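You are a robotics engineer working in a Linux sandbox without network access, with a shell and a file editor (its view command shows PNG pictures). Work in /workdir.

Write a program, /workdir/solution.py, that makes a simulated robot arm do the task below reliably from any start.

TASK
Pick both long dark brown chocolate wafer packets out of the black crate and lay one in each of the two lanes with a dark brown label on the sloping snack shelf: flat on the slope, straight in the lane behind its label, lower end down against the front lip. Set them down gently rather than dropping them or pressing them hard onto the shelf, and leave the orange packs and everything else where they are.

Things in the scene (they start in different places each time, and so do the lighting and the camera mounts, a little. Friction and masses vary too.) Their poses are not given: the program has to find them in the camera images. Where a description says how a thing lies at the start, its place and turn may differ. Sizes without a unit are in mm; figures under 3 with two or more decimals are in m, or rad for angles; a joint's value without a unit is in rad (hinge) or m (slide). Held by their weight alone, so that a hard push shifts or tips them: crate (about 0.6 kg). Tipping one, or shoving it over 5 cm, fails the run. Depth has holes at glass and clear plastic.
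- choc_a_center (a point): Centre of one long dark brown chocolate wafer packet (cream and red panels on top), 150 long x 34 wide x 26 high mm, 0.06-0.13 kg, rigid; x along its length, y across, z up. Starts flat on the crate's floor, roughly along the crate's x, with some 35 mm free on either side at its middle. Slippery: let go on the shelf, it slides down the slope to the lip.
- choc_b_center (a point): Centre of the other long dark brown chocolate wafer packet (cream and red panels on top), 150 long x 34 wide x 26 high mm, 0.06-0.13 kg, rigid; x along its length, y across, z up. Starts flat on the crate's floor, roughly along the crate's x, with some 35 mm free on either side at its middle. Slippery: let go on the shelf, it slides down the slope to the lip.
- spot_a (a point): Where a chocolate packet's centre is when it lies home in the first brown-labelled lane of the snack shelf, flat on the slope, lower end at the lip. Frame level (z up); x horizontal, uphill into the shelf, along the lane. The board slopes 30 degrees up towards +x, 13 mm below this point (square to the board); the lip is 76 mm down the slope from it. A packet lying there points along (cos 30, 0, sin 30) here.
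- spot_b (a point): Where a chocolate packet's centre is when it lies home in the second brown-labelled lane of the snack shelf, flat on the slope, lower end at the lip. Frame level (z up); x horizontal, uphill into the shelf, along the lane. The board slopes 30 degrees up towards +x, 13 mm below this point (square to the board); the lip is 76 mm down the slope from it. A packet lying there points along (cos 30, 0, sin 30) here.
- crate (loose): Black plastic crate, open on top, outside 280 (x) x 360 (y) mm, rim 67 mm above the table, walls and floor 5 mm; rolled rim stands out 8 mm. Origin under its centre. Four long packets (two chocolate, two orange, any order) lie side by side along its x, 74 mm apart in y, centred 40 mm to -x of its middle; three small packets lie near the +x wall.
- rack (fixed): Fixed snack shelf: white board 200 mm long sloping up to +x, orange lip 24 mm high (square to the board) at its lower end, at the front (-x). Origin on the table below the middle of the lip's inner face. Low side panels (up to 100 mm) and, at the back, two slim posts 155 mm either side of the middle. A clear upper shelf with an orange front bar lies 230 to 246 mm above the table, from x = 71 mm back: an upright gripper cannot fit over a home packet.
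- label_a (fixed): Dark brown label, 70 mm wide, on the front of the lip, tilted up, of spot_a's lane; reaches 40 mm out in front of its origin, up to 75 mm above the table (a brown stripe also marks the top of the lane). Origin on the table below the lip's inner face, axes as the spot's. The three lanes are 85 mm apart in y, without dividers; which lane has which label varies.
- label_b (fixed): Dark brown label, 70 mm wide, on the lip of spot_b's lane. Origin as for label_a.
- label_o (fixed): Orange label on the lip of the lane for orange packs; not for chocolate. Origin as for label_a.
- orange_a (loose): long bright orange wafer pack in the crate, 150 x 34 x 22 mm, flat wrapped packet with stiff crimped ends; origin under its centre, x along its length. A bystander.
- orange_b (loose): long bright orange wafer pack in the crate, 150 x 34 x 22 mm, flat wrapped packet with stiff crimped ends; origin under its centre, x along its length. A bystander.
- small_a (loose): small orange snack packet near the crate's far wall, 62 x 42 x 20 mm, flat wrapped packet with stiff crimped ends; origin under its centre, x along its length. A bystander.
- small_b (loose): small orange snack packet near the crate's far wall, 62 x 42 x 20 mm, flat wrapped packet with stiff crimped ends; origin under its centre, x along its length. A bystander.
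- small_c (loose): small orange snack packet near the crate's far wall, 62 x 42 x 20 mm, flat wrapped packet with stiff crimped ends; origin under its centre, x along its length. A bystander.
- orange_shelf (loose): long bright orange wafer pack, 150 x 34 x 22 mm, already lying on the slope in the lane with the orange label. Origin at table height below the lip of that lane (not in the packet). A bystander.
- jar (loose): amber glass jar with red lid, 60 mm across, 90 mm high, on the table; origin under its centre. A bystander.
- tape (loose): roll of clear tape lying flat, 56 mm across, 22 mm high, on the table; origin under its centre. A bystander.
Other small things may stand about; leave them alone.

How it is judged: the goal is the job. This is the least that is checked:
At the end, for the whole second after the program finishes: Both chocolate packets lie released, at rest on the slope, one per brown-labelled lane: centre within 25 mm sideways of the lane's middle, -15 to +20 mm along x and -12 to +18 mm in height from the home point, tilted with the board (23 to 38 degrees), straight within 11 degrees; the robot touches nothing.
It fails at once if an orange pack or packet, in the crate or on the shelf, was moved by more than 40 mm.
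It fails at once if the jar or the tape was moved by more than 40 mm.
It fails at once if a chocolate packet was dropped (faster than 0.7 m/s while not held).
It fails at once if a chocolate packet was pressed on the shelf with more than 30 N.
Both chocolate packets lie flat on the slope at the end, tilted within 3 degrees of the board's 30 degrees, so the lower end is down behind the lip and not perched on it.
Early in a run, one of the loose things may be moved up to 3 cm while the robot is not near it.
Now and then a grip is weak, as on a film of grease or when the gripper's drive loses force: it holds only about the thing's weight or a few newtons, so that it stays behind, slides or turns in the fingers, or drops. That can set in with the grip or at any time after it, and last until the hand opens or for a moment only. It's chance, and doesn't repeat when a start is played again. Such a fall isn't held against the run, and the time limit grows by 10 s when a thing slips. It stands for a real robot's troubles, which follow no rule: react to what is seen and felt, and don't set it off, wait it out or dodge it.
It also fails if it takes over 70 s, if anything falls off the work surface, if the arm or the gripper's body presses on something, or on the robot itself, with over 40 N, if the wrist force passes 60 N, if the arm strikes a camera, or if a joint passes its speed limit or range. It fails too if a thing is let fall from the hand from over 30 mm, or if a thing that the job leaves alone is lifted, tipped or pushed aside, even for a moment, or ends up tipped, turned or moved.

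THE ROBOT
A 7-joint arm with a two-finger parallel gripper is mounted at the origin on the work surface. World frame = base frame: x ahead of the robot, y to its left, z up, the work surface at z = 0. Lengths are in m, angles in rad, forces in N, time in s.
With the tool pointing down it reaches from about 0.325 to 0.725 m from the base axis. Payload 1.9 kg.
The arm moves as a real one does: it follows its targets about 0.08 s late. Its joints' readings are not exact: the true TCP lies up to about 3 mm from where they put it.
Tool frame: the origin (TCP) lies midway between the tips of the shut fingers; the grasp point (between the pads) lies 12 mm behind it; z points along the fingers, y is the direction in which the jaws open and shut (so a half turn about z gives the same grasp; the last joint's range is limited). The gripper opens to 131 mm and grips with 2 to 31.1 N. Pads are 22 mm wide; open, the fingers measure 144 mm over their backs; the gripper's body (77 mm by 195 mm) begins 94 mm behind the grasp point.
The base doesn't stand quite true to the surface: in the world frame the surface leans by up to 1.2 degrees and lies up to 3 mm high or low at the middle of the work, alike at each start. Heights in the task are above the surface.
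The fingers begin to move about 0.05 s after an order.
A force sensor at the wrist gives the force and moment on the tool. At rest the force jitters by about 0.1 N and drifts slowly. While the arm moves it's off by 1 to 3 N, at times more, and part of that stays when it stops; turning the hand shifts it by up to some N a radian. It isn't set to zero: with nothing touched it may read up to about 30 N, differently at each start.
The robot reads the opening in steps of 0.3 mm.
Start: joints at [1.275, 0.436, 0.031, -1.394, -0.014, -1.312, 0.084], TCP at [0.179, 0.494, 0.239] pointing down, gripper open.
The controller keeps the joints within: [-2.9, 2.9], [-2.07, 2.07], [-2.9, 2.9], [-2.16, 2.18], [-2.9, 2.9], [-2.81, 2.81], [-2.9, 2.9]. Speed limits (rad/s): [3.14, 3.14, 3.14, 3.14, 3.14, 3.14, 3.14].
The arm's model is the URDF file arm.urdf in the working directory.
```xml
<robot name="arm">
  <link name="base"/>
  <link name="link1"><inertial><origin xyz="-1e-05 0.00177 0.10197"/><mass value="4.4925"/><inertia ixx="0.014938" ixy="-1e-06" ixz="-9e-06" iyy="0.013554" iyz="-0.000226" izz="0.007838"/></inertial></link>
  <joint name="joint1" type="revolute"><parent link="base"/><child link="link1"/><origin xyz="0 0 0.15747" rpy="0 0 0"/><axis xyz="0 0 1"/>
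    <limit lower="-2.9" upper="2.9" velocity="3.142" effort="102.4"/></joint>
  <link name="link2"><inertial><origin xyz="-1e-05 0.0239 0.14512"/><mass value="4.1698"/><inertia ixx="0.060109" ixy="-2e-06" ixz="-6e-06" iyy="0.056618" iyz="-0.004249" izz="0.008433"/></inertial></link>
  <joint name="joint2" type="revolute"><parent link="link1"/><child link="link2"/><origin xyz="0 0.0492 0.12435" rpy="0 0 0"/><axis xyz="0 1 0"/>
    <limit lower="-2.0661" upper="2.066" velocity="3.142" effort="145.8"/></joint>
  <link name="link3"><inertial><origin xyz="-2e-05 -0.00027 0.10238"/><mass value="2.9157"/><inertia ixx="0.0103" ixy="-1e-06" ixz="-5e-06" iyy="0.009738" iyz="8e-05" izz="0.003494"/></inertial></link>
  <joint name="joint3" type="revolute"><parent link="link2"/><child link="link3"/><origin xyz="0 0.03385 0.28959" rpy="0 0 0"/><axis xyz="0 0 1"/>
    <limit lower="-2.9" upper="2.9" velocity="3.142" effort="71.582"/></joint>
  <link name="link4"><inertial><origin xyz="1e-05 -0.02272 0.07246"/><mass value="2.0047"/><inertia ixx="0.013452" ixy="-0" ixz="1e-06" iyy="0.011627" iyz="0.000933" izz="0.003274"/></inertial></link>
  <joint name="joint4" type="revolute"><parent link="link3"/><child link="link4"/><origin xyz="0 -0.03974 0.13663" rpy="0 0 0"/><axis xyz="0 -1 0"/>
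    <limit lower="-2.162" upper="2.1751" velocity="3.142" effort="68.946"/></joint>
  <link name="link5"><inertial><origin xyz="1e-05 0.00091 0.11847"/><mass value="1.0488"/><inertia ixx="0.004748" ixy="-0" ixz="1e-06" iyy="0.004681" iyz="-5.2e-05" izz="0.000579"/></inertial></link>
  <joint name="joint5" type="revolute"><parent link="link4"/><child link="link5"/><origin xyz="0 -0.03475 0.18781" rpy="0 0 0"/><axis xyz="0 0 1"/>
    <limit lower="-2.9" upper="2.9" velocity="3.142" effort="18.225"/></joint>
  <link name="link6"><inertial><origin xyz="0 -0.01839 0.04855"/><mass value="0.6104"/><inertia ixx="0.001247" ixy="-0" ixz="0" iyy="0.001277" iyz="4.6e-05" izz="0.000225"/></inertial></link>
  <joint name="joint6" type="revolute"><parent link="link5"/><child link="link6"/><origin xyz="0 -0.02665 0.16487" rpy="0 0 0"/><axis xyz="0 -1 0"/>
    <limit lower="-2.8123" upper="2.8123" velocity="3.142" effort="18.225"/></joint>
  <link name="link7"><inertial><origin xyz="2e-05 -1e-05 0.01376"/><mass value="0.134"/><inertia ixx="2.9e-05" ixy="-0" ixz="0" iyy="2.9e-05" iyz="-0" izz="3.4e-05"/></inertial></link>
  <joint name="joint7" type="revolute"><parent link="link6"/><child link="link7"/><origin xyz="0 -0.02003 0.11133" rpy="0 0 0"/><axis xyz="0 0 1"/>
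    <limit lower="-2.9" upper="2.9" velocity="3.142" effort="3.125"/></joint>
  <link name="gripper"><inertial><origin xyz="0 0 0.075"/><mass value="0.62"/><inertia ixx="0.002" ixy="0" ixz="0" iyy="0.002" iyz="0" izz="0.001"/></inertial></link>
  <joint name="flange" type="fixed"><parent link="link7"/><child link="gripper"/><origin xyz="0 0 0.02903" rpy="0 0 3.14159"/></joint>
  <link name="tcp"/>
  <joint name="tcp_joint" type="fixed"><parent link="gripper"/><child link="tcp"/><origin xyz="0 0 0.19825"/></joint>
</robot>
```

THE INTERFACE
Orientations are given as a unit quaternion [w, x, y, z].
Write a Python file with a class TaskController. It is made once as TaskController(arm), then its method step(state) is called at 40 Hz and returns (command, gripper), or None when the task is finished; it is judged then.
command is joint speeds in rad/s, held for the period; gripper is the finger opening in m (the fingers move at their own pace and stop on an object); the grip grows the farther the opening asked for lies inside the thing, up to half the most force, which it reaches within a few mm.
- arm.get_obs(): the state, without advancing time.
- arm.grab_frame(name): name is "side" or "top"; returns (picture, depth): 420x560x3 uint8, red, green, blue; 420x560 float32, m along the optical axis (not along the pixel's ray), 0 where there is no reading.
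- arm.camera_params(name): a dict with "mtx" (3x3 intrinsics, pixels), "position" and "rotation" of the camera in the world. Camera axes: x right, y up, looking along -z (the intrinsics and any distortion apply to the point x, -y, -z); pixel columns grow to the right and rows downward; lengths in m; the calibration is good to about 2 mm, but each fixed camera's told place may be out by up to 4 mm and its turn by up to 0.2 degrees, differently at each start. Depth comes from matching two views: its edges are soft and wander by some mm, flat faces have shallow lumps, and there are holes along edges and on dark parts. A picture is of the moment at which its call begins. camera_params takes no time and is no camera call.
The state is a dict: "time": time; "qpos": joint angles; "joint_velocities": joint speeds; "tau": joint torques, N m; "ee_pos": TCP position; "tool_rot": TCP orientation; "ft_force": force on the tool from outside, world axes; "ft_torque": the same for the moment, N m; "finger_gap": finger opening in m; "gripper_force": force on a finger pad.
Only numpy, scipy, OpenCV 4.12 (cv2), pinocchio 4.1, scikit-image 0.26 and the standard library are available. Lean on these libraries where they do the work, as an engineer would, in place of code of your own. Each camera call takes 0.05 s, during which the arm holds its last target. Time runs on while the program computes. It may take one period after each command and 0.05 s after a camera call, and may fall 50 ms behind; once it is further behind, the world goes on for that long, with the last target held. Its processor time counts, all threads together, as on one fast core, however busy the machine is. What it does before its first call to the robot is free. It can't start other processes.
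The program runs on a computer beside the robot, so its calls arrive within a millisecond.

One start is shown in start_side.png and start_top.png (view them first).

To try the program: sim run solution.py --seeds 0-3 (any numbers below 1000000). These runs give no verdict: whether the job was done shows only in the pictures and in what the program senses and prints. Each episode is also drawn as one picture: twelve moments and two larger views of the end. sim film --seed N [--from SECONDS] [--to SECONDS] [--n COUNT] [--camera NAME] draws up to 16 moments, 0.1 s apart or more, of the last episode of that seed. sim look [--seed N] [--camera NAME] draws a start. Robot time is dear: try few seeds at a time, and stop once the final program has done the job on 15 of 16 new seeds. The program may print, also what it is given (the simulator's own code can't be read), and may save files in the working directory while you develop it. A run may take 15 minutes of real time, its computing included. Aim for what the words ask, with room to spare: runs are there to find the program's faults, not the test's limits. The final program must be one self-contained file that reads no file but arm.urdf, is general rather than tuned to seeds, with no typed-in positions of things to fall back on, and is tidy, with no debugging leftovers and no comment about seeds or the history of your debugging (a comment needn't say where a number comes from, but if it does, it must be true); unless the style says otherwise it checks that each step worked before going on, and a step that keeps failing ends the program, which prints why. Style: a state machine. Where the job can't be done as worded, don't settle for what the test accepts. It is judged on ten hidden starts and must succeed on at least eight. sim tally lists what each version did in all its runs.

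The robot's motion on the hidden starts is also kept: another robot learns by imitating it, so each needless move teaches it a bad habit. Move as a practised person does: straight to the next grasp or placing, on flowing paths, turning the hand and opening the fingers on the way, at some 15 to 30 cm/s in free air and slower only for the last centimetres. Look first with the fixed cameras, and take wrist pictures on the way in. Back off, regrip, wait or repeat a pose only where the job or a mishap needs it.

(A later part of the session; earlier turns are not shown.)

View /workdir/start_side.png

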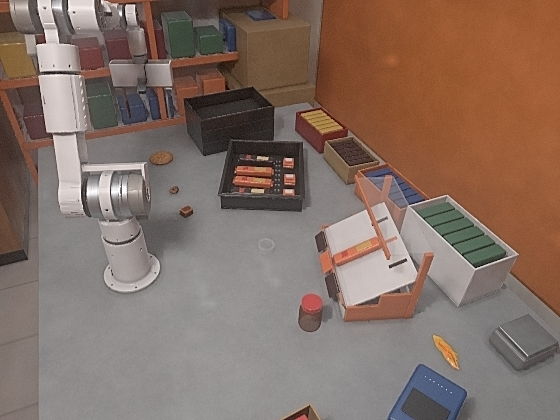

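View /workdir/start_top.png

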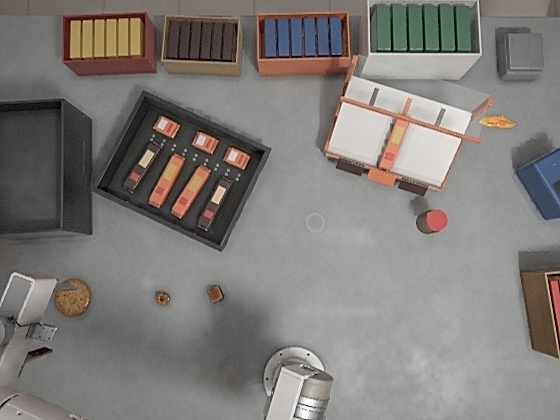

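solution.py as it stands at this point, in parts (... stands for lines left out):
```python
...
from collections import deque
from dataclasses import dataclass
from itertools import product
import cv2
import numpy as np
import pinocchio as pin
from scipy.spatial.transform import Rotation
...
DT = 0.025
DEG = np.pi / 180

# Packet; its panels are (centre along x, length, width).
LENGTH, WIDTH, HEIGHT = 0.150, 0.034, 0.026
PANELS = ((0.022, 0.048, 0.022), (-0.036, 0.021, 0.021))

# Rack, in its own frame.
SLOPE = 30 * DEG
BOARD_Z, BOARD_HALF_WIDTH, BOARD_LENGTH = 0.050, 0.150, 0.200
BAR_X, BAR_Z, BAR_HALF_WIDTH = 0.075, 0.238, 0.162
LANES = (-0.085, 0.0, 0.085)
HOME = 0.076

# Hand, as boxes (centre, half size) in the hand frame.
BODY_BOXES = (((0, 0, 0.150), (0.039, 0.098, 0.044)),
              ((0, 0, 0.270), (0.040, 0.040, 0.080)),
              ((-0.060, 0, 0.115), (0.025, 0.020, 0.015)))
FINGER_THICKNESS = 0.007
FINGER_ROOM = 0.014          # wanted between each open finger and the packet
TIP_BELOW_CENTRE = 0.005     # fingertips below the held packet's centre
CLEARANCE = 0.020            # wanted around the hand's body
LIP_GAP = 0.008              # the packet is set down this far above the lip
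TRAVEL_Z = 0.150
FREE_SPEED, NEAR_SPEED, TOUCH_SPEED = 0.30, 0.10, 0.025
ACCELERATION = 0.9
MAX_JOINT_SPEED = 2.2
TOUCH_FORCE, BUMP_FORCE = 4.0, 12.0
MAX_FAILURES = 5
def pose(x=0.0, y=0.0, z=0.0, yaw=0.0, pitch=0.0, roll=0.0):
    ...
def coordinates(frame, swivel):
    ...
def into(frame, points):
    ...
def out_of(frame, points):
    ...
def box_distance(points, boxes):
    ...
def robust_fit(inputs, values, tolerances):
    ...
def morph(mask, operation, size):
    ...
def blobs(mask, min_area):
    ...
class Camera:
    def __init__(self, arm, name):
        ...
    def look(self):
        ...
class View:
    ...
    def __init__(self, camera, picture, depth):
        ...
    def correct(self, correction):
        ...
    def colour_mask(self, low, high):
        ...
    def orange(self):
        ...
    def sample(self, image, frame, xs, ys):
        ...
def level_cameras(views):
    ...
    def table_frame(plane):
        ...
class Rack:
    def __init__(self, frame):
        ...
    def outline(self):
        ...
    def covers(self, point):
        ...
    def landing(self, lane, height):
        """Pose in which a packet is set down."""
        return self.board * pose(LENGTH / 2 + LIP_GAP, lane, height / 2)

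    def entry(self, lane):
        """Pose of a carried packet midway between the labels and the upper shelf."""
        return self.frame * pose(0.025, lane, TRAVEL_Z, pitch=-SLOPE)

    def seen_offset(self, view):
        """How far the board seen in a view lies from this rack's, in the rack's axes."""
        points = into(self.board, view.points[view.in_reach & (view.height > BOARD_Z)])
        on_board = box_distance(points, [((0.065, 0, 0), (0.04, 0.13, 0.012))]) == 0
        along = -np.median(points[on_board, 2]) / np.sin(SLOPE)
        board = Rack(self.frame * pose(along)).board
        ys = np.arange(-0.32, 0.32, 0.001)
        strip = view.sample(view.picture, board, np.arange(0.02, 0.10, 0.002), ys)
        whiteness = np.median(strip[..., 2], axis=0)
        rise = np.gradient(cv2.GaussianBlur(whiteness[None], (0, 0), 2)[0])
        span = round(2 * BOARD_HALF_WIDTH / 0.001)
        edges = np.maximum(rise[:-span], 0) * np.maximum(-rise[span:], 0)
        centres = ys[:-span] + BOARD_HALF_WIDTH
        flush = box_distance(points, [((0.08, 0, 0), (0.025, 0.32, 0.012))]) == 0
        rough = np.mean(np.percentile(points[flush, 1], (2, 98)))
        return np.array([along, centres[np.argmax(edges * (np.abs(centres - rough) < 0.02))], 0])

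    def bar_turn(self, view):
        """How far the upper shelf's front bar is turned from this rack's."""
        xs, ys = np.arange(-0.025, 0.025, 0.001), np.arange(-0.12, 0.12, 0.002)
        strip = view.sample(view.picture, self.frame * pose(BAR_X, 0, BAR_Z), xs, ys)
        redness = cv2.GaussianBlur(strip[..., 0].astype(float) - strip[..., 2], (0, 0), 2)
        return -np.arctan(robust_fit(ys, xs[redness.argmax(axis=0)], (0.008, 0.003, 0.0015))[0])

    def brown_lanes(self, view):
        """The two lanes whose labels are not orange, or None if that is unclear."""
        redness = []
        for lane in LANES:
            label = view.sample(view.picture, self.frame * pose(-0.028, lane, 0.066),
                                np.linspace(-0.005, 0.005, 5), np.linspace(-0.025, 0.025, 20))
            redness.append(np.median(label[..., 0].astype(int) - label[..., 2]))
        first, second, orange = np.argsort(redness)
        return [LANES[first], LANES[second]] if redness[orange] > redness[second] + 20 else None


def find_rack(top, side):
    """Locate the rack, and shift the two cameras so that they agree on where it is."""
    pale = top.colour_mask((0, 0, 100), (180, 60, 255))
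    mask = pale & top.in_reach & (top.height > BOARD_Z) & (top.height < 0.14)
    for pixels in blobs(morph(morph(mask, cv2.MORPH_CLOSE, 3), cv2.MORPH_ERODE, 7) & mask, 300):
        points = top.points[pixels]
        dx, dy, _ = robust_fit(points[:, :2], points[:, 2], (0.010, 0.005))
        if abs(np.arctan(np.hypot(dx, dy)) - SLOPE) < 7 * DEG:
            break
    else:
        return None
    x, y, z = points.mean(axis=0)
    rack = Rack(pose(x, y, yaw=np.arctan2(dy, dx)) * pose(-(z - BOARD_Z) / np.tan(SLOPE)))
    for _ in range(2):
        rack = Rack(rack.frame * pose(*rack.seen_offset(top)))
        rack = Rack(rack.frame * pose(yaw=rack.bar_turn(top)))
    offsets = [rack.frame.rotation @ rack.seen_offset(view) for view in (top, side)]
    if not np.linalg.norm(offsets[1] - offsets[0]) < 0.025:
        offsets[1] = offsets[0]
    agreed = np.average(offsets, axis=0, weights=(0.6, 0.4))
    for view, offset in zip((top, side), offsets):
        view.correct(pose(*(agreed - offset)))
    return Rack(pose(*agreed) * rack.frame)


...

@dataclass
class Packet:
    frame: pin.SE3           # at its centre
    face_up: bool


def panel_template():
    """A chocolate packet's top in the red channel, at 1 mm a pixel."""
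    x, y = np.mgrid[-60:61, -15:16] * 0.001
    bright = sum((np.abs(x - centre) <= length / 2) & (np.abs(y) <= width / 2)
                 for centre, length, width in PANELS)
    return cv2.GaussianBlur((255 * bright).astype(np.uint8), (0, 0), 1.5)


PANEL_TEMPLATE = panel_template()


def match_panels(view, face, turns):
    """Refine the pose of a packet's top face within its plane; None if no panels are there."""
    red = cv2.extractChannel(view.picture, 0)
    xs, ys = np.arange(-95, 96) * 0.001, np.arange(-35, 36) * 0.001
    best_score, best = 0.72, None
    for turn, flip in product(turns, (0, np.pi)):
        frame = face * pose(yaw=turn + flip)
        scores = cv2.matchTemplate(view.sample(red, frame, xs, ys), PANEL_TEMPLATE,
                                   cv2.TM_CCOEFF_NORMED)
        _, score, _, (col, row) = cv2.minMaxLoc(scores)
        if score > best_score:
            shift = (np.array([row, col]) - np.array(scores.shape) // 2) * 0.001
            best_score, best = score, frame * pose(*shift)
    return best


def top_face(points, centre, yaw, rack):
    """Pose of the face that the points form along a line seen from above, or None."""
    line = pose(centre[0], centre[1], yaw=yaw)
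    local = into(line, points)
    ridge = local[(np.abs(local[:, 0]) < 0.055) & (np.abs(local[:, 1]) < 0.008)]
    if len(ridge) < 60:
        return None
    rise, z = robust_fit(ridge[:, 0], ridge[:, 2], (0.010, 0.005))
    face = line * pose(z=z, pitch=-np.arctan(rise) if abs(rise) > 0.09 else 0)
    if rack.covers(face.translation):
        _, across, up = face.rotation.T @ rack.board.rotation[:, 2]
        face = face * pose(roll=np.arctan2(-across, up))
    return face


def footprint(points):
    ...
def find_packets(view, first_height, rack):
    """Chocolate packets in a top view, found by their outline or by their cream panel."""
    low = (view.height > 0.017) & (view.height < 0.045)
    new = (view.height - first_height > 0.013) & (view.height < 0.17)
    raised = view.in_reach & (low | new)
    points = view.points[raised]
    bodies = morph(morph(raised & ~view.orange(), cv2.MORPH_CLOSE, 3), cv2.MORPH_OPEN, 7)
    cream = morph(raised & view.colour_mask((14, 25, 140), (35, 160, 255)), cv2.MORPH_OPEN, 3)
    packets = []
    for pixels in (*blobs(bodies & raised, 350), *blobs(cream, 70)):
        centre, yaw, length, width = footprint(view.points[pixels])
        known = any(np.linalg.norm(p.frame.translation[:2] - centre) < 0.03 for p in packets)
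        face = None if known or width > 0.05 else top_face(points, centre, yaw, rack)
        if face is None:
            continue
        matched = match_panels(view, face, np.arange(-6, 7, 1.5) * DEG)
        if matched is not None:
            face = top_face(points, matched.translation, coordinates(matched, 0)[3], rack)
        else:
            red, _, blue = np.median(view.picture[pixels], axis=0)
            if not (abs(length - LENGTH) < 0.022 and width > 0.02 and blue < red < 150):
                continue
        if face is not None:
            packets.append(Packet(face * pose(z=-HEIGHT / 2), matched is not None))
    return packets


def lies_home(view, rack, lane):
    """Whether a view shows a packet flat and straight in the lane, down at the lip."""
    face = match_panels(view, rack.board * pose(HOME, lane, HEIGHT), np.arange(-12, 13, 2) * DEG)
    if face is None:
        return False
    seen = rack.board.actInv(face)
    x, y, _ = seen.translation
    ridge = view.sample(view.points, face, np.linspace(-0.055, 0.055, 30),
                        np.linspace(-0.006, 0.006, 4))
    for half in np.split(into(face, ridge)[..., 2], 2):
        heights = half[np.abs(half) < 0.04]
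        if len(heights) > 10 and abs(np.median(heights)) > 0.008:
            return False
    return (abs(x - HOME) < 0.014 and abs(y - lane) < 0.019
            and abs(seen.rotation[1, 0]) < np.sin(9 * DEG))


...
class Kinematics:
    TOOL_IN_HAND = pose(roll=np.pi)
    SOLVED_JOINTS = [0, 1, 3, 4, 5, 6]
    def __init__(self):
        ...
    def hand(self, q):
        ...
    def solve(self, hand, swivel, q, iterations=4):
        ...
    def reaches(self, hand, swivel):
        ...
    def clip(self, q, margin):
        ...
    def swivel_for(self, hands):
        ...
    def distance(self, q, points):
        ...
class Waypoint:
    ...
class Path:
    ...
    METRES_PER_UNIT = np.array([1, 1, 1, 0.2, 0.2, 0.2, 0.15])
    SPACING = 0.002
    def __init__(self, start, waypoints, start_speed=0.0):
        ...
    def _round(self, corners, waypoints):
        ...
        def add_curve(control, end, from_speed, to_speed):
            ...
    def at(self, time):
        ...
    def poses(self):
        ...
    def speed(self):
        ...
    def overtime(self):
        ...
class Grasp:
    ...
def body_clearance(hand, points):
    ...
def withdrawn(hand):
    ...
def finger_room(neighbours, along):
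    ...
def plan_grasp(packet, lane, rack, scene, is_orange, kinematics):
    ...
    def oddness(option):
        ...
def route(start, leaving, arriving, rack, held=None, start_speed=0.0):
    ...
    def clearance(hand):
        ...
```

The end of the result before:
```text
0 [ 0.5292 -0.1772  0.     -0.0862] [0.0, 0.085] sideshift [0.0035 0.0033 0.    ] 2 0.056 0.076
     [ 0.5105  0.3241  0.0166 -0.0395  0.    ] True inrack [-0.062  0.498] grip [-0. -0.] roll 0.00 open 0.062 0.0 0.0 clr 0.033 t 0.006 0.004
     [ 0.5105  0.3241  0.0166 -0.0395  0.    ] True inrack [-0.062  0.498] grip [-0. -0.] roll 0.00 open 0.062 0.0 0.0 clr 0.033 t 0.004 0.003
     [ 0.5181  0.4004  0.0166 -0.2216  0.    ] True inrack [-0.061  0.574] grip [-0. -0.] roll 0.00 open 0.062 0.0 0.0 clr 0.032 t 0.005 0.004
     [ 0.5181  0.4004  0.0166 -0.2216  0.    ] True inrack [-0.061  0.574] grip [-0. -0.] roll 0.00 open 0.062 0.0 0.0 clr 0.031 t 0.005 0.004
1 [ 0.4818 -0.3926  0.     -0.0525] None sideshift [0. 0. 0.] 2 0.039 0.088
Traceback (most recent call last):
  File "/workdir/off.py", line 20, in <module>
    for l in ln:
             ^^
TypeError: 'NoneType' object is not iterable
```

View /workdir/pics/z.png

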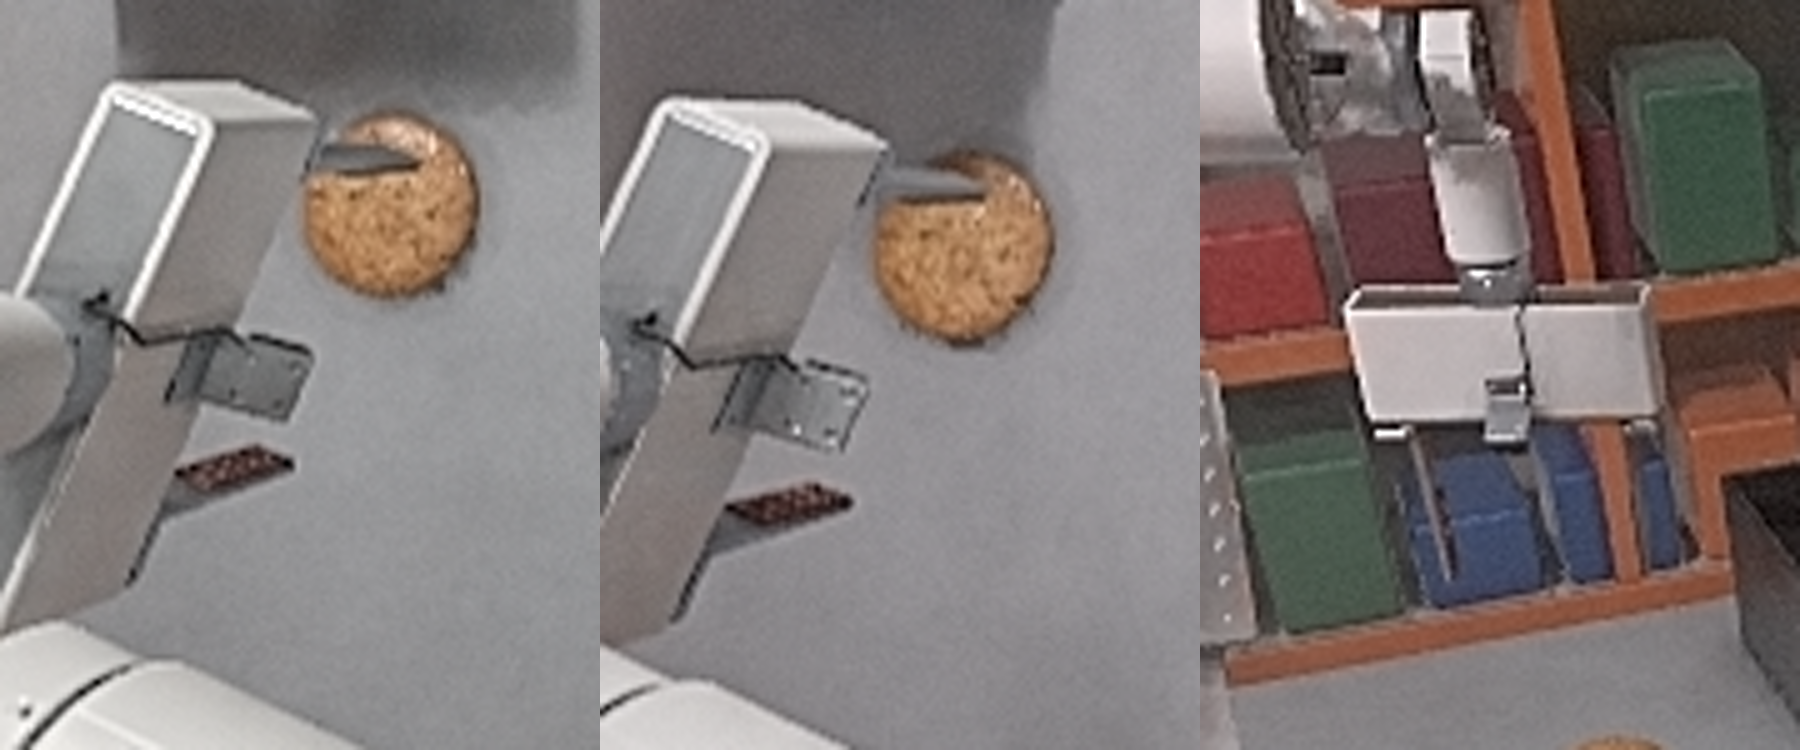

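```bash
cd /workdir; python - <<'E'
s=open('solution.py').read()
a=s.index("        flush = box_distance(points, [((0.08");b=s.index("    def bar_turn")
s=s[:a]+'''        points = into(board, points_above)
        flush = box_distance(points, [((0.075, 0, 0), (0.03, 0.32, 0.010))]) == 0
        counts = np.searchsorted(np.sort(points[flush, 1]), ys)
        covered = counts[span:] - counts[:-span]
        return np.array([along, centres[np.argmax(edges * (covered > 0.88 * covered.max()))], 0])

'''+s[b:]
s=s.replace('''        points = into(self.board, view.points[view.in_reach & (view.height > BOARD_Z)])
''','''        points_above = view.points[view.in_reach & (view.height > BOARD_Z)]
        points = into(self.board, points_above)
''')
a=s.index("def panel_template");b=s.index("def top_face")
s=s[:a]+'''def panel_template():
    """A chocolate packet's top as it looks in the red channel."""
    x, y = np.mgrid[-40:41, -10:11] * TEMPLATE_PIXEL
    bright = sum((np.abs(x - centre) <= length / 2) & (np.abs(y) <= width / 2)
                 for centre, length, width in PANELS)
    return cv2.GaussianBlur((255 * bright).astype(np.uint8), (0, 0), 1)


TEMPLATE_PIXEL = 0.0015
PANEL_TEMPLATE = panel_template()


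def match_panels(view, face):
    """Refine the pose of a packet's top face within its plane; None if no panels are there."""
    red = cv2.extractChannel(view.picture, 0)
    xs, ys = np.arange(-63, 64) * TEMPLATE_PIXEL, np.arange(-23, 24) * TEMPLATE_PIXEL

    def match(turn):
        frame = face * pose(yaw=turn)
        scores = cv2.matchTemplate(view.sample(red, frame, xs, ys), PANEL_TEMPLATE,
                                   cv2.TM_CCOEFF_NORMED)
        _, score, _, (col, row) = cv2.minMaxLoc(scores)
        return score, turn, *((np.array([row, col]) - np.array(scores.shape) // 2) * TEMPLATE_PIXEL)

    best = max(match(0), match(np.pi))
    for change in np.array([6, 4, 2, 1]) * DEG:
        best = max(best, match(best[1] - change), match(best[1] + change))
    score, turn, x, y = best
    return face * pose(yaw=turn) * pose(x, y) if score > 0.72 else None


'''+s[b:]
s=s.replace(", np.arange(-6, 7, 1.5) * DEG)",")").replace(", np.arange(-12, 13, 2) * DEG)",")")
open('solution.py','w').write(s)
E
python off.py
```

```text
0 [ 0.5292 -0.1772  0.     -0.0862] [0.0, 0.085] sideshift [0.0035 0.0033 0.    ] 2 0.059 0.032
     [ 0.5106  0.3249  0.0166 -0.0569  0.    ] True inrack [-0.062  0.499] grip [-0. -0.] roll 0.00 open 0.062 0.0 0.0 clr 0.033 t 0.006 0.004
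     [ 0.5106  0.3249  0.0166 -0.0569  0.    ] True inrack [-0.062  0.499] grip [-0. -0.] roll 0.00 open 0.062 0.0 0.0 clr 0.033 t 0.005 0.003
     [ 0.518   0.4     0.0166 -0.2041  0.    ] True inrack [-0.061  0.574] grip [-0. -0.] roll 0.00 open 0.062 0.0 0.0 clr 0.032 t 0.005 0.004
     [ 0.518   0.4     0.0166 -0.2041  0.    ] True inrack [-0.061  0.574] grip [-0. -0.] roll 0.00 open 0.062 0.0 0.0 clr 0.031 t 0.005 0.004
1 [ 0.5219 -0.0825  0.     -0.1885] [0.085, -0.085] sideshift [0. 0. 0.] 2 0.045 0.04
     [ 0.5323  0.1721  0.0155  0.1499 -0.    ] True inrack [-0.037  0.252] grip [-0. -0.] roll 0.00 open 0.062 0.0 0.0 clr 0.030 t 0.005 0.003
     [ 0.5323  0.1721  0.0155  0.1499 -0.    ] True inrack [-0.037  0.252] grip [-0. -0.] roll 0.00 open 0.062 0.0 0.0 clr 0.030 t 0.005 0.003
     [ 0.5041  0.3204  0.0145  0.1933 -0.    ] True inrack [-0.093  0.393] grip [-0. -0.] roll 0.00 open 0.061 0.0 0.0 clr 0.030 t 0.005 0.003
     [ 0.5041  0.3204  0.0145  0.1933 -0.    ] True inrack [-0.093  0.393] grip [-0. -0.] roll 0.00 open 0.061 0.0 0.0 clr 0.032 t 0.005 0.004
2 [ 0.565  -0.2332  0.     -0.1681] [-0.085, 0.0] sideshift [-0.0008 -0.0017  0.    ] 2 0.036 0.031
     [ 0.4937  0.3007  0.0195 -0.213   0.    ] True inrack [-0.16   0.514] grip [-0. -0.] roll 0.00 open 0.062 0.0 0.0 clr 0.033 t 0.004 0.004
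     [ 0.4937  0.3007  0.0195 -0.213   0.    ] True inrack [-0.16   0.514] grip [-0. -0.] roll 0.00 open 0.062 0.0 0.0 clr 0.033 t 0.004 0.004
     [ 0.4844  0.2274  0.0168 -0.2378  0.    ] True inrack [-0.157  0.441] grip [-0. -0.] roll 0.00 open 0.062 0.0 0.0 clr 0.032 t 0.005 0.004
     [ 0.4844  0.2274  0.0168 -0.2378  0.    ] True inrack [-0.157  0.441] grip [-0. -0.] roll 0.00 open 0.062 0.0 0.0 clr 0.032 t 0.005 0.004
3 [ 0.3894 -0.2609  0.     -0.1298] [-0.085, 0.085] sideshift [-0.0016  0.0129  0.    ] 2 0.033 0.031
     [ 0.5866  0.2776  0.0162  0.0013 -0.    ] True inrack [0.126 0.56 ] grip [-0. -0.] roll 0.00 open 0.062 0.0 0.0 clr 0.033 t 0.005 0.008
     [ 0.5866  0.2776  0.0162  0.0013 -0.    ] True inrack [0.126 0.56 ] grip [-0. -0.] roll 0.00 open 0.062 0.0 -0.4 clr 0.031 t 0.006 0.007
     [ 0.5972  0.1284  0.0155  0.1076 -0.    ] True inrack [0.156 0.413] grip [-0. -0.] roll 0.00 open 0.062 0.0 0.0 clr 0.030 t 0.004 0.010
     [ 0.5972  0.1284  0.0155  0.1076 -0.    ] True inrack [0.156 0.413] grip [-0. -0.] roll 0.00 open 0.062 0.0 -0.4 clr 0.025 t 0.006 0.005
4 [ 0.3917 -0.2402  0.     -0.1539] [0.0, 0.085] sideshift [0.0004 0.0133 0.    ] 2 0.037 0.036
     [ 0.5279  0.0973  0.0178 -0.255   0.    ] True inrack [0.083 0.354] grip [-0. -0.] roll 0.00 open 0.062 0.0 0.0 clr 0.033 t 0.004 0.005
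     [ 0.5279  0.0973  0.0178 -0.255   0.    ] True inrack [0.083 0.354] grip [-0.     0.087] roll 0.00 open 0.062 0.0 -0.4 clr 0.020 t 0.013 0.005
     [ 0.5116  0.0241  0.0173 -0.187   0.    ] True inrack [0.078 0.28 ] grip [-0. -0.] roll -0.05 open 0.062 0.0 0.0 clr 0.025 t 0.007 0.005
     [ 0.5116  0.0241  0.0173 -0.187   0.    ] True inrack [0.078 0.28 ] grip [-0.     0.087] roll -0.05 open 0.062 0.0 -0.4 clr 0.021 t 0.024 0.005
5 [ 0.523  -0.138   0.     -0.2597] [0.0, 0.085] sideshift [ 0.0007 -0.0002  0.    ] 2 0.039 0.037
     [ 0.5906  0.3401  0.0162 -0.0971  0.    ] True inrack [-0.057  0.479] grip [-0. -0.] roll 0.00 open 0.062 0.0 0.0 clr 0.029 t 0.005 0.004
     [ 0.5906  0.3401  0.0162 -0.0971  0.    ] True inrack [-0.057  0.479] grip [-0. -0.] roll 0.00 open 0.062 0.0 0.0 clr 0.030 t 0.005 0.004
     [ 0.5859  0.1961  0.014  -0.0688  0.    ] True inrack [-0.025  0.339] grip [-0. -0.] roll 0.00 open 0.062 0.0 0.0 clr 0.030 t 0.005 0.003
     [ 0.5859  0.1961  0.014  -0.0688  0.    ] True inrack [-0.025  0.339] grip [-0. -0.] roll 0.00 open 0.062 0.0 0.0 clr 0.031 t 0.005 0.003
6 [ 0.4939 -0.2158  0.     -0.262 ] [-0.085, 0.0] sideshift [-0.0017  0.0011  0.    ] 2 0.033 0.03
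     [ 0.4878  0.4191  0.0152  0.2558 -0.    ] True inrack [-0.17   0.612] grip [-0. -0.] roll 0.00 open 0.061 0.0 0.0 clr 0.030 t 0.005 0.004
     [ 0.4878  0.4191  0.0152  0.2558 -0.    ] True inrack [-0.17   0.612] grip [-0. -0.] roll 0.00 open 0.061 0.0 0.0 clr 0.030 t 0.005 0.004
     [ 0.5222  0.2736  0.0162  0.1349 -0.    ] True inrack [-0.099  0.48 ] grip [-0. -0.] roll 0.00 open 0.062 0.0 0.0 clr 0.033 t 0.005 0.004
     [ 0.5222  0.2736  0.0162  0.1349 -0.    ] True inrack [-0.099  0.48 ] grip [-0. -0.] roll 0.00 open 0.062 0.0 0.0 clr 0.033 t 0.004 0.004
7 [ 0.538  -0.2496  0.     -0.345 ] [0.085, -0.085] sideshift [ 0.0003 -0.002   0.    ] 2 0.033 0.029
     [ 0.5306  0.2788  0.0179 -0.3044  0.    ] True inrack [-0.186  0.495] grip [-0. -0.] roll 0.00 open 0.062 0.0 0.0 clr 0.033 t 0.004 0.003
     [ 0.5306  0.2788  0.0179 -0.3044  0.    ] True inrack [-0.186  0.495] grip [-0. -0.] roll 0.00 open 0.062 0.0 0.0 clr 0.031 t 0.004 0.004
     [ 0.4985  0.1372  0.016  -0.1434  0.    ] True inrack [-0.168  0.351] grip [-0. -0.] roll 0.00 open 0.062 0.0 0.0 clr 0.033 t 0.004 0.003
     [ 0.4985  0.1372  0.016  -0.1434  0.    ] True inrack [-0.168  0.351] grip [-0. -0.] roll 0.00 open 0.062 0.0 0.0 clr 0.033 t 0.004 0.003
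8 [ 0.4178 -0.3189  0.     -0.1331] [-0.085, 0.0] sideshift [0.001  0.0138 0.    ] 2 0.035 0.031
     [ 0.435   0.2238  0.0188  0.3373 -0.    ] True inrack [-0.055  0.54 ] grip [-0. -0.] roll 0.00 open 0.062 0.0 0.0 clr 0.030 t 0.004 0.004
     [ 0.435   0.2238  0.0188  0.3373 -0.    ] True inrack [-0.055  0.54 ] grip [-0. -0.] roll 0.00 open 0.062 0.0 0.0 clr 0.030 t 0.004 0.004
     [ 0.497   0.09    0.0181  0.3181 -0.    ] True inrack [0.024 0.416] grip [-0. -0.] roll 0.00 open 0.062 0.0 0.0 clr 0.027 t 0.004 0.010
     [ 0.497   0.09    0.0181  0.3181 -0.    ] True inrack [0.024 0.416] grip [-0. -0.] roll 0.00 open 0.062 0.0 0.0 clr 0.030 t 0.004 0.008
9 [ 0.4521 -0.3293  0.     -0.0629] [0.0, 0.085] sideshift [ 0.0023 -0.0007  0.    ] 2 0.032 0.043
     [ 0.5369  0.2407  0.0161 -0.2412  0.    ] True inrack [0.049 0.574] grip [-0. -0.] roll 0.00 open 0.062 0.0 0.0 clr 0.030 t 0.005 0.004
     [ 0.5369  0.2407  0.0161 -0.2412  0.    ] True inrack [0.049 0.574] grip [-0. -0.] roll 0.00 open 0.062 0.0 0.0 clr 0.033 t 0.004 0.003
     [ 0.482   0.1014  0.0165 -0.4471  0.    ] True inrack [0.003 0.432] grip [-0. -0.] roll 0.00 open 0.062 0.0 0.0 clr 0.031 t 0.006 0.004
     [ 0.482   0.1014  0.0165 -0.4471  0.    ] True inrack [0.003 0.432] grip [-0. -0.] roll 0.00 open 0.062 0.0 0.0 clr 0.032 t 0.006 0.003
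10 [ 0.4182 -0.4601  0.     -0.2787] None sideshift [0. 0. 0.] 2 0.035 0.036
Traceback (most recent call last):
  File "/workdir/off.py", line 20, in <module>
    for l in ln:
             ^^
TypeError: 'NoneType' object is not iterable
```

```bash
cd /workdir; python - <<'E'
s=open('solution.py').read()
a=s.index("        points = into(board, points_above)");b=s.index("    def bar_turn")
s=s[:a]+'''        return np.array([along, centres[np.argmax(edges)], 0])

'''+s[b:]
s=s.replace('''        points_above = view.points[view.in_reach & (view.height > BOARD_Z)]
        points = into(self.board, points_above)
''','''        points = into(self.board, view.points[view.in_reach & (view.height > BOARD_Z)])
''').replace("np.arange(-0.32, 0.32, 0.001)","np.arange(-0.18, 0.18, 0.001)")
a=s.index("    pale = top.colour");b=s.index("    for _ in range(2):\n        rack =")
s=s[:a]+'''    bar = top.in_reach & (np.abs(top.height - BAR_Z) < 0.02)
    for pixels in blobs(morph(bar, cv2.MORPH_DILATE, 13), 1200):
        centre, yaw, length, width = footprint(top.points[pixels][bar[pixels]])
        if abs(length - 2 * BAR_HALF_WIDTH) < 0.06 and width < 0.025:
            break
    else:
        return None
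    yaw += np.pi / 2
    if centre @ (np.cos(yaw), np.sin(yaw)) < 0:
        yaw += np.pi
    rack = Rack(pose(*centre, yaw=yaw) * pose(-BAR_X))
    print('   init',coordinates(rack.frame,0)[:4],length,width) #DBG
'''+s[b:]
open('solution.py','w').write(s)
E
python off.py | grep -v inrack; sed -i '/#DBG/d' solution.py
```

View /workdir/pics/z.png

```text
   init [ 0.5325 -0.1686  0.     -0.0743] 0.30501984388090464 0.007599019889026889
0 [ 0.5292 -0.1773  0.     -0.0854] [0.0, 0.085] sideshift [0.0034 0.0027 0.    ] 2 0.047 0.031
   init [ 0.5184 -0.1092  0.     -0.187 ] 0.3060555713811874 0.004901885447739378
1 [ 0.5262 -0.0667  0.     -0.1892] [0.085, 0.0] sideshift [0.0009 0.0133 0.    ] 2 0.034 0.036
   init [ 0.5642 -0.2272  0.     -0.1707] 0.30169528603307744 0.007206099751292085
2 [ 0.565  -0.2332  0.     -0.1691] [-0.085, 0.0] sideshift [-0.0009 -0.0017  0.    ] 2 0.028 0.03
   init [ 0.3886 -0.2609  0.     -0.1277] 0.3218750207599033 0.006161882697563482
3 [ 0.388  -0.2527  0.     -0.128 ] [-0.085, 0.085] sideshift [0. 0. 0.] 2 0.026 0.029
   init [ 0.3941 -0.23    0.     -0.1508] 0.29734096936719884 0.006614853103874502
4 [ 0.3918 -0.24    0.     -0.1528] [0.0, 0.085] sideshift [0.0005 0.0139 0.    ] 2 0.029 0.035
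   init [ 0.5211 -0.1375  0.     -0.2575] 0.3122354583659635 0.006916856250097496
5 [ 0.523  -0.138   0.     -0.2594] [0.0, 0.085] sideshift [ 0.0007 -0.0002  0.    ] 2 0.03 0.037
   init [ 0.4931 -0.2174  0.     -0.2627] 0.31415351278037684 0.005552794134576694
6 [ 0.4937 -0.2165  0.     -0.2609] [-0.085, 0.0] sideshift [-0.0018  0.0005  0.    ] 2 0.026 0.028
   init [ 0.537  -0.2506  0.     -0.3509] 0.3069212819085737 0.007056718842492354
7 [ 0.5383 -0.2488  0.     -0.3459] [0.085, -0.085] sideshift [ 0.0003 -0.002   0.    ] 2 0.03 0.029
   init [ 0.4185 -0.3366  0.     -0.123 ] 0.28962924054580574 0.005905531115166424
8 [ 0.4185 -0.3138  0.     -0.1327] [-0.085, 0.0] sideshift [0.0005 0.0096 0.    ] 2 0.027 0.03
   init [ 0.4543 -0.3267  0.     -0.062 ] 0.2884481125893653 0.006596073544963841
9 [ 0.4521 -0.3292  0.     -0.0625] [0.0, 0.085] sideshift [ 0.0023 -0.0007  0.    ] 2 0.027 0.043
   init [ 0.4604 -0.3178  0.     -0.2806] 0.33592668981258317 0.008128888437570377
10 [ 0.4493 -0.35    0.     -0.2784] None sideshift [0. 0. 0.] 2 0.026 0.037
Traceback (most recent call last):
  File "/workdir/off.py", line 20, in <module>
    for l in ln:
             ^^
TypeError: 'NoneType' object is not iterable
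```

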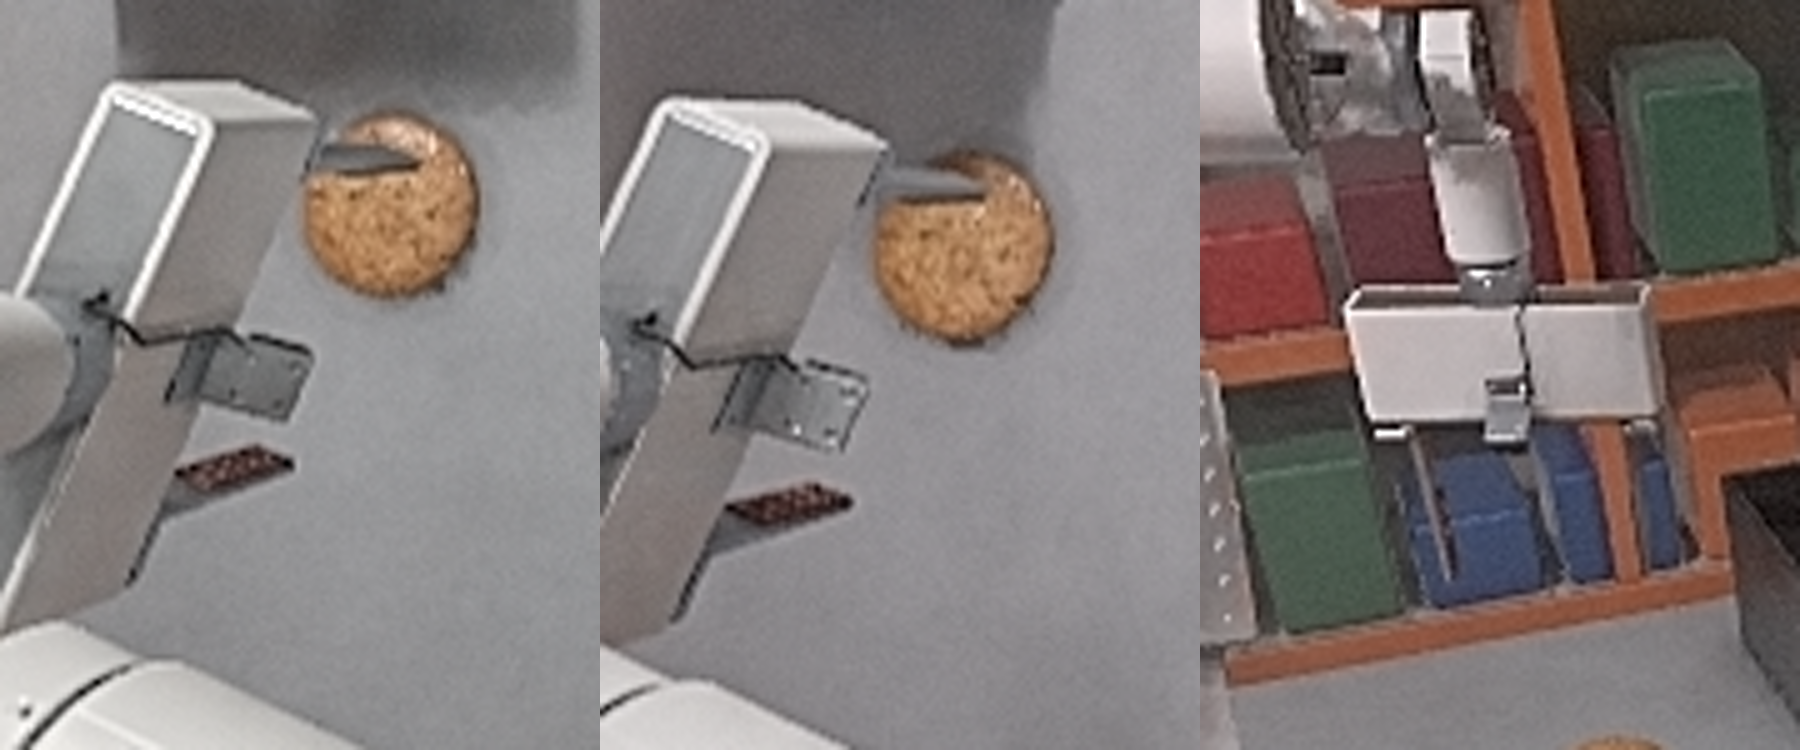

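```bash
cd /workdir; python - <<'E'
s=open('solution.py').read()
a=s.index("    def seen_offset");b=s.index("    def bar_turn")
s=s[:a]+'''    def orange_label(self, view):
        """Where along the lip the orange label's middle is seen; NaN if it is not."""
        ys = np.arange(-0.17, 0.17, 0.001)
        strip = view.sample(view.picture, self.frame * pose(LABEL_X, 0, LABEL_Z, pitch=-SLOPE),
                            np.linspace(-0.005, 0.005, 5), ys)
        redness = np.median(strip[..., 0].astype(float) - strip[..., 2], axis=0)
        orange = redness > max(25, 0.6 * np.percentile(redness, 90))
        rough = ys[np.argmax(np.convolve(orange, np.ones(round(LABEL_WIDTH / 0.001)), "same"))]
        label = ys[orange & (np.abs(ys - rough) < 0.6 * LABEL_WIDTH)]
        return label.mean() if len(label) > 50 else np.nan

    def seen_offset(self, view):
        """How far the rack seen in a view lies from this one, in the rack's axes."""
        points = into(self.board, view.points[view.in_reach & (view.height > BOARD_Z)])
        on_board = box_distance(points, [((0.065, 0, 0), (0.04, 0.13, 0.010))]) == 0
        along = -np.median(points[on_board, 2]) / np.sin(SLOPE)
        label = Rack(self.frame * pose(along)).orange_label(view)
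        return np.array([along, min((label - lane for lane in LANES), key=abs), 0])

'''+s[b:]
a=s.index("    def brown_lanes");b=s.index("def find_rack")
s=s[:a]+'''    def brown_lanes(self, view):
        label = self.orange_label(view)
        return [lane for lane in LANES if abs(lane - label) > LABEL_WIDTH / 2]


'''+s[b:]
s=s.replace("0.050, 0.150, 0.200","0.050, 0.155, 0.200").replace("LANES = (","LABEL_X, LABEL_Z, LABEL_WIDTH = -0.028, 0.066, 0.070\nLANES = (")
s=s.replace('''        centre, yaw, length, width = footprint(top.points[pixels][bar[pixels]])
''','''        points = top.points[pixels][bar[pixels]]
        _, yaw, length, width = footprint(points)
''').replace('''    yaw += np.pi / 2
''','''    centre = (points.min(axis=0) + points.max(axis=0))[:2] / 2
    yaw += np.pi / 2
''').replace("morph(bar, cv2.MORPH_DILATE, 13), 1200","morph(bar, cv2.MORPH_DILATE, 19), 1500")
open('solution.py','w').write(s)
E
rm pics/z.png; python off.py | grep -v inrack; ls pics
```

```text
0 [ 0.5293 -0.1771  0.     -0.0848] [0.0, 0.085] sideshift [0.0036 0.0054 0.    ] 2 0.057 0.033
1 [ 0.5161 -0.1137  0.     -0.1876] [-0.085, 0.085] sideshift [0.0006 0.0081 0.    ] 2 0.038 0.039
2 [ 0.5649 -0.2342  0.     -0.1676] [-0.085, 0.0] sideshift [-0.0005  0.0001  0.    ] 2 0.037 0.033
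3 [ 0.3907 -0.2514  0.     -0.1284] [-0.085, 0.085] sideshift [-0.0034 -0.0002  0.    ] 2 0.036 0.032
4 [ 0.3939 -0.2255  0.     -0.1528] [0.0, 0.085] sideshift [-0.0011  0.0029  0.    ] 2 0.033 0.042
5 [ 0.5228 -0.1391  0.     -0.2577] [0.0, 0.085] sideshift [0.0016 0.003  0.    ] 2 0.029 0.039
6 [ 0.4925 -0.2211  0.     -0.2616] [-0.085, 0.0] sideshift [-0.0022 -0.001   0.    ] 2 0.037 0.032
7 [ 0.538  -0.2497  0.     -0.3451] [-0.085, 0.085] sideshift [0.0011 0.0003 0.    ] 2 0.035 0.037
8 [ 0.4165 -0.3293  0.     -0.1351] [-0.085, 0.0] sideshift [0.0003 0.0063 0.    ] 2 0.025 0.03
9 [ 0.4521 -0.3288  0.     -0.0669] [0.0, 0.085] sideshift [0.0024 0.0019 0.    ] 2 0.028 0.043
10 [ 0.4598 -0.3116  0.     -0.2793] [-0.085, 0.085] sideshift [ 0.0007 -0.0008  0.    ] 2 0.026 0.036
11 [ 0.4786 -0.3396  0.     -0.2908] [0.0, 0.085] sideshift [-0.003   0.0009  0.    ] 2 0.029 0.036
[[-90. -88. -86. -84. -82. -80. -78. -76. -74. -72. -70. -68. -66. -64. -62. -60. -58. -56. -54. -52. -50. -48. -46. -44. -42. -40. -38. -36. -34. -32. -30.
  -28. -26. -24. -22. -20. -18. -16. -14. -12. -10.  -8.  -6.  -4.  -2.   0.   2.   4.   6.   8.  10.  12.  14.  16.  18.  20.  22.  24.  26.  28.  30.  32.
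   34.  36.  38.  40.  42.  44.  46.  48.  50.  52.  54.  56.  58.  60.  62.  64.  66.  68.  70.  72.  74.  76.  78.  80.  82.  84.  86.  88.  90.]
 [ 61.  52.  45.  38.  31.  35.  65.  87.  77.  48.  57.  85. 100. 100.  97.  97.  98.  99. 100. 101. 103. 106. 126. 165. 189. 197. 198. 200. 200. 199. 196.
  180. 150. 120. 107. 104. 101.  99.  98.  97.  96.  94.  88.  85. 132. 197. 223. 224. 219. 217. 216. 216. 216. 215. 215. 216. 215. 215. 215. 215. 215. 216.
  216. 217. 220. 225. 219. 185. 126.  86.  88.  94.  96.  97.  98.  97.  87.  87. 102. 101.  77.  57.  62.  72.  81.  87.  88.  87.  85.  87.  92.]
 [ 21.  17.  13.  13.  13.  14.  16.  18.  20.  22.  24.  26.  27.  28.  29.  29.  29.  29.  29.  29.  29.  30.  30.  30.  30.  30.  30.  30.  30.  30.  30.
   30.  30.  30.  30.  30.  29.  30.  30.  30.  30.  30.  30.  30.  30.  30.  30.  30.  30.  30.  30.  30.  30.  30.  30.  30.  30.  30.  30.  30.  30.  30.
   30.  30.  30.  30.  30.  30.  30.  30.  29.  29.  29.  28.  27.  26.  24.  21.  18.  16.  13.  10.   8.   6.   5.   5.   4.   4.   4.   4.   4.]]
[ 58.  56.  53.  51.  49.  46.  44.  42.  42.  42.  43.  45.  48.  55.  63.  70.  76.  88. 117. 160. 198. 219. 226. 225. 222. 220. 217. 216. 215. 214. 214.
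 214. 215. 216. 217. 220. 223. 227. 228. 216. 188. 153. 120.  96.  79.  71.  67.  65.  64.  65.  66.  68.  71.  73.  75.  76.  77.  78.  78.  78.  78.] [ 57.  55.  53.  51.  48.  46.  43.  41.  40.  42.  45.  50.  56.  66.  77.  89. 101. 113. 129. 148. 168. 181. 190. 194. 197. 198. 198. 199. 200. 200. 200.
 200. 199. 199. 198. 197. 196. 194. 189. 177. 161. 144. 128. 115. 104.  95.  86.  78.  72.  68.  68.  69.  70.  72.  74.  75.  75.  76.  76.  77.  77.]
all_side.png
all_top.png
z.png
z2.png
```

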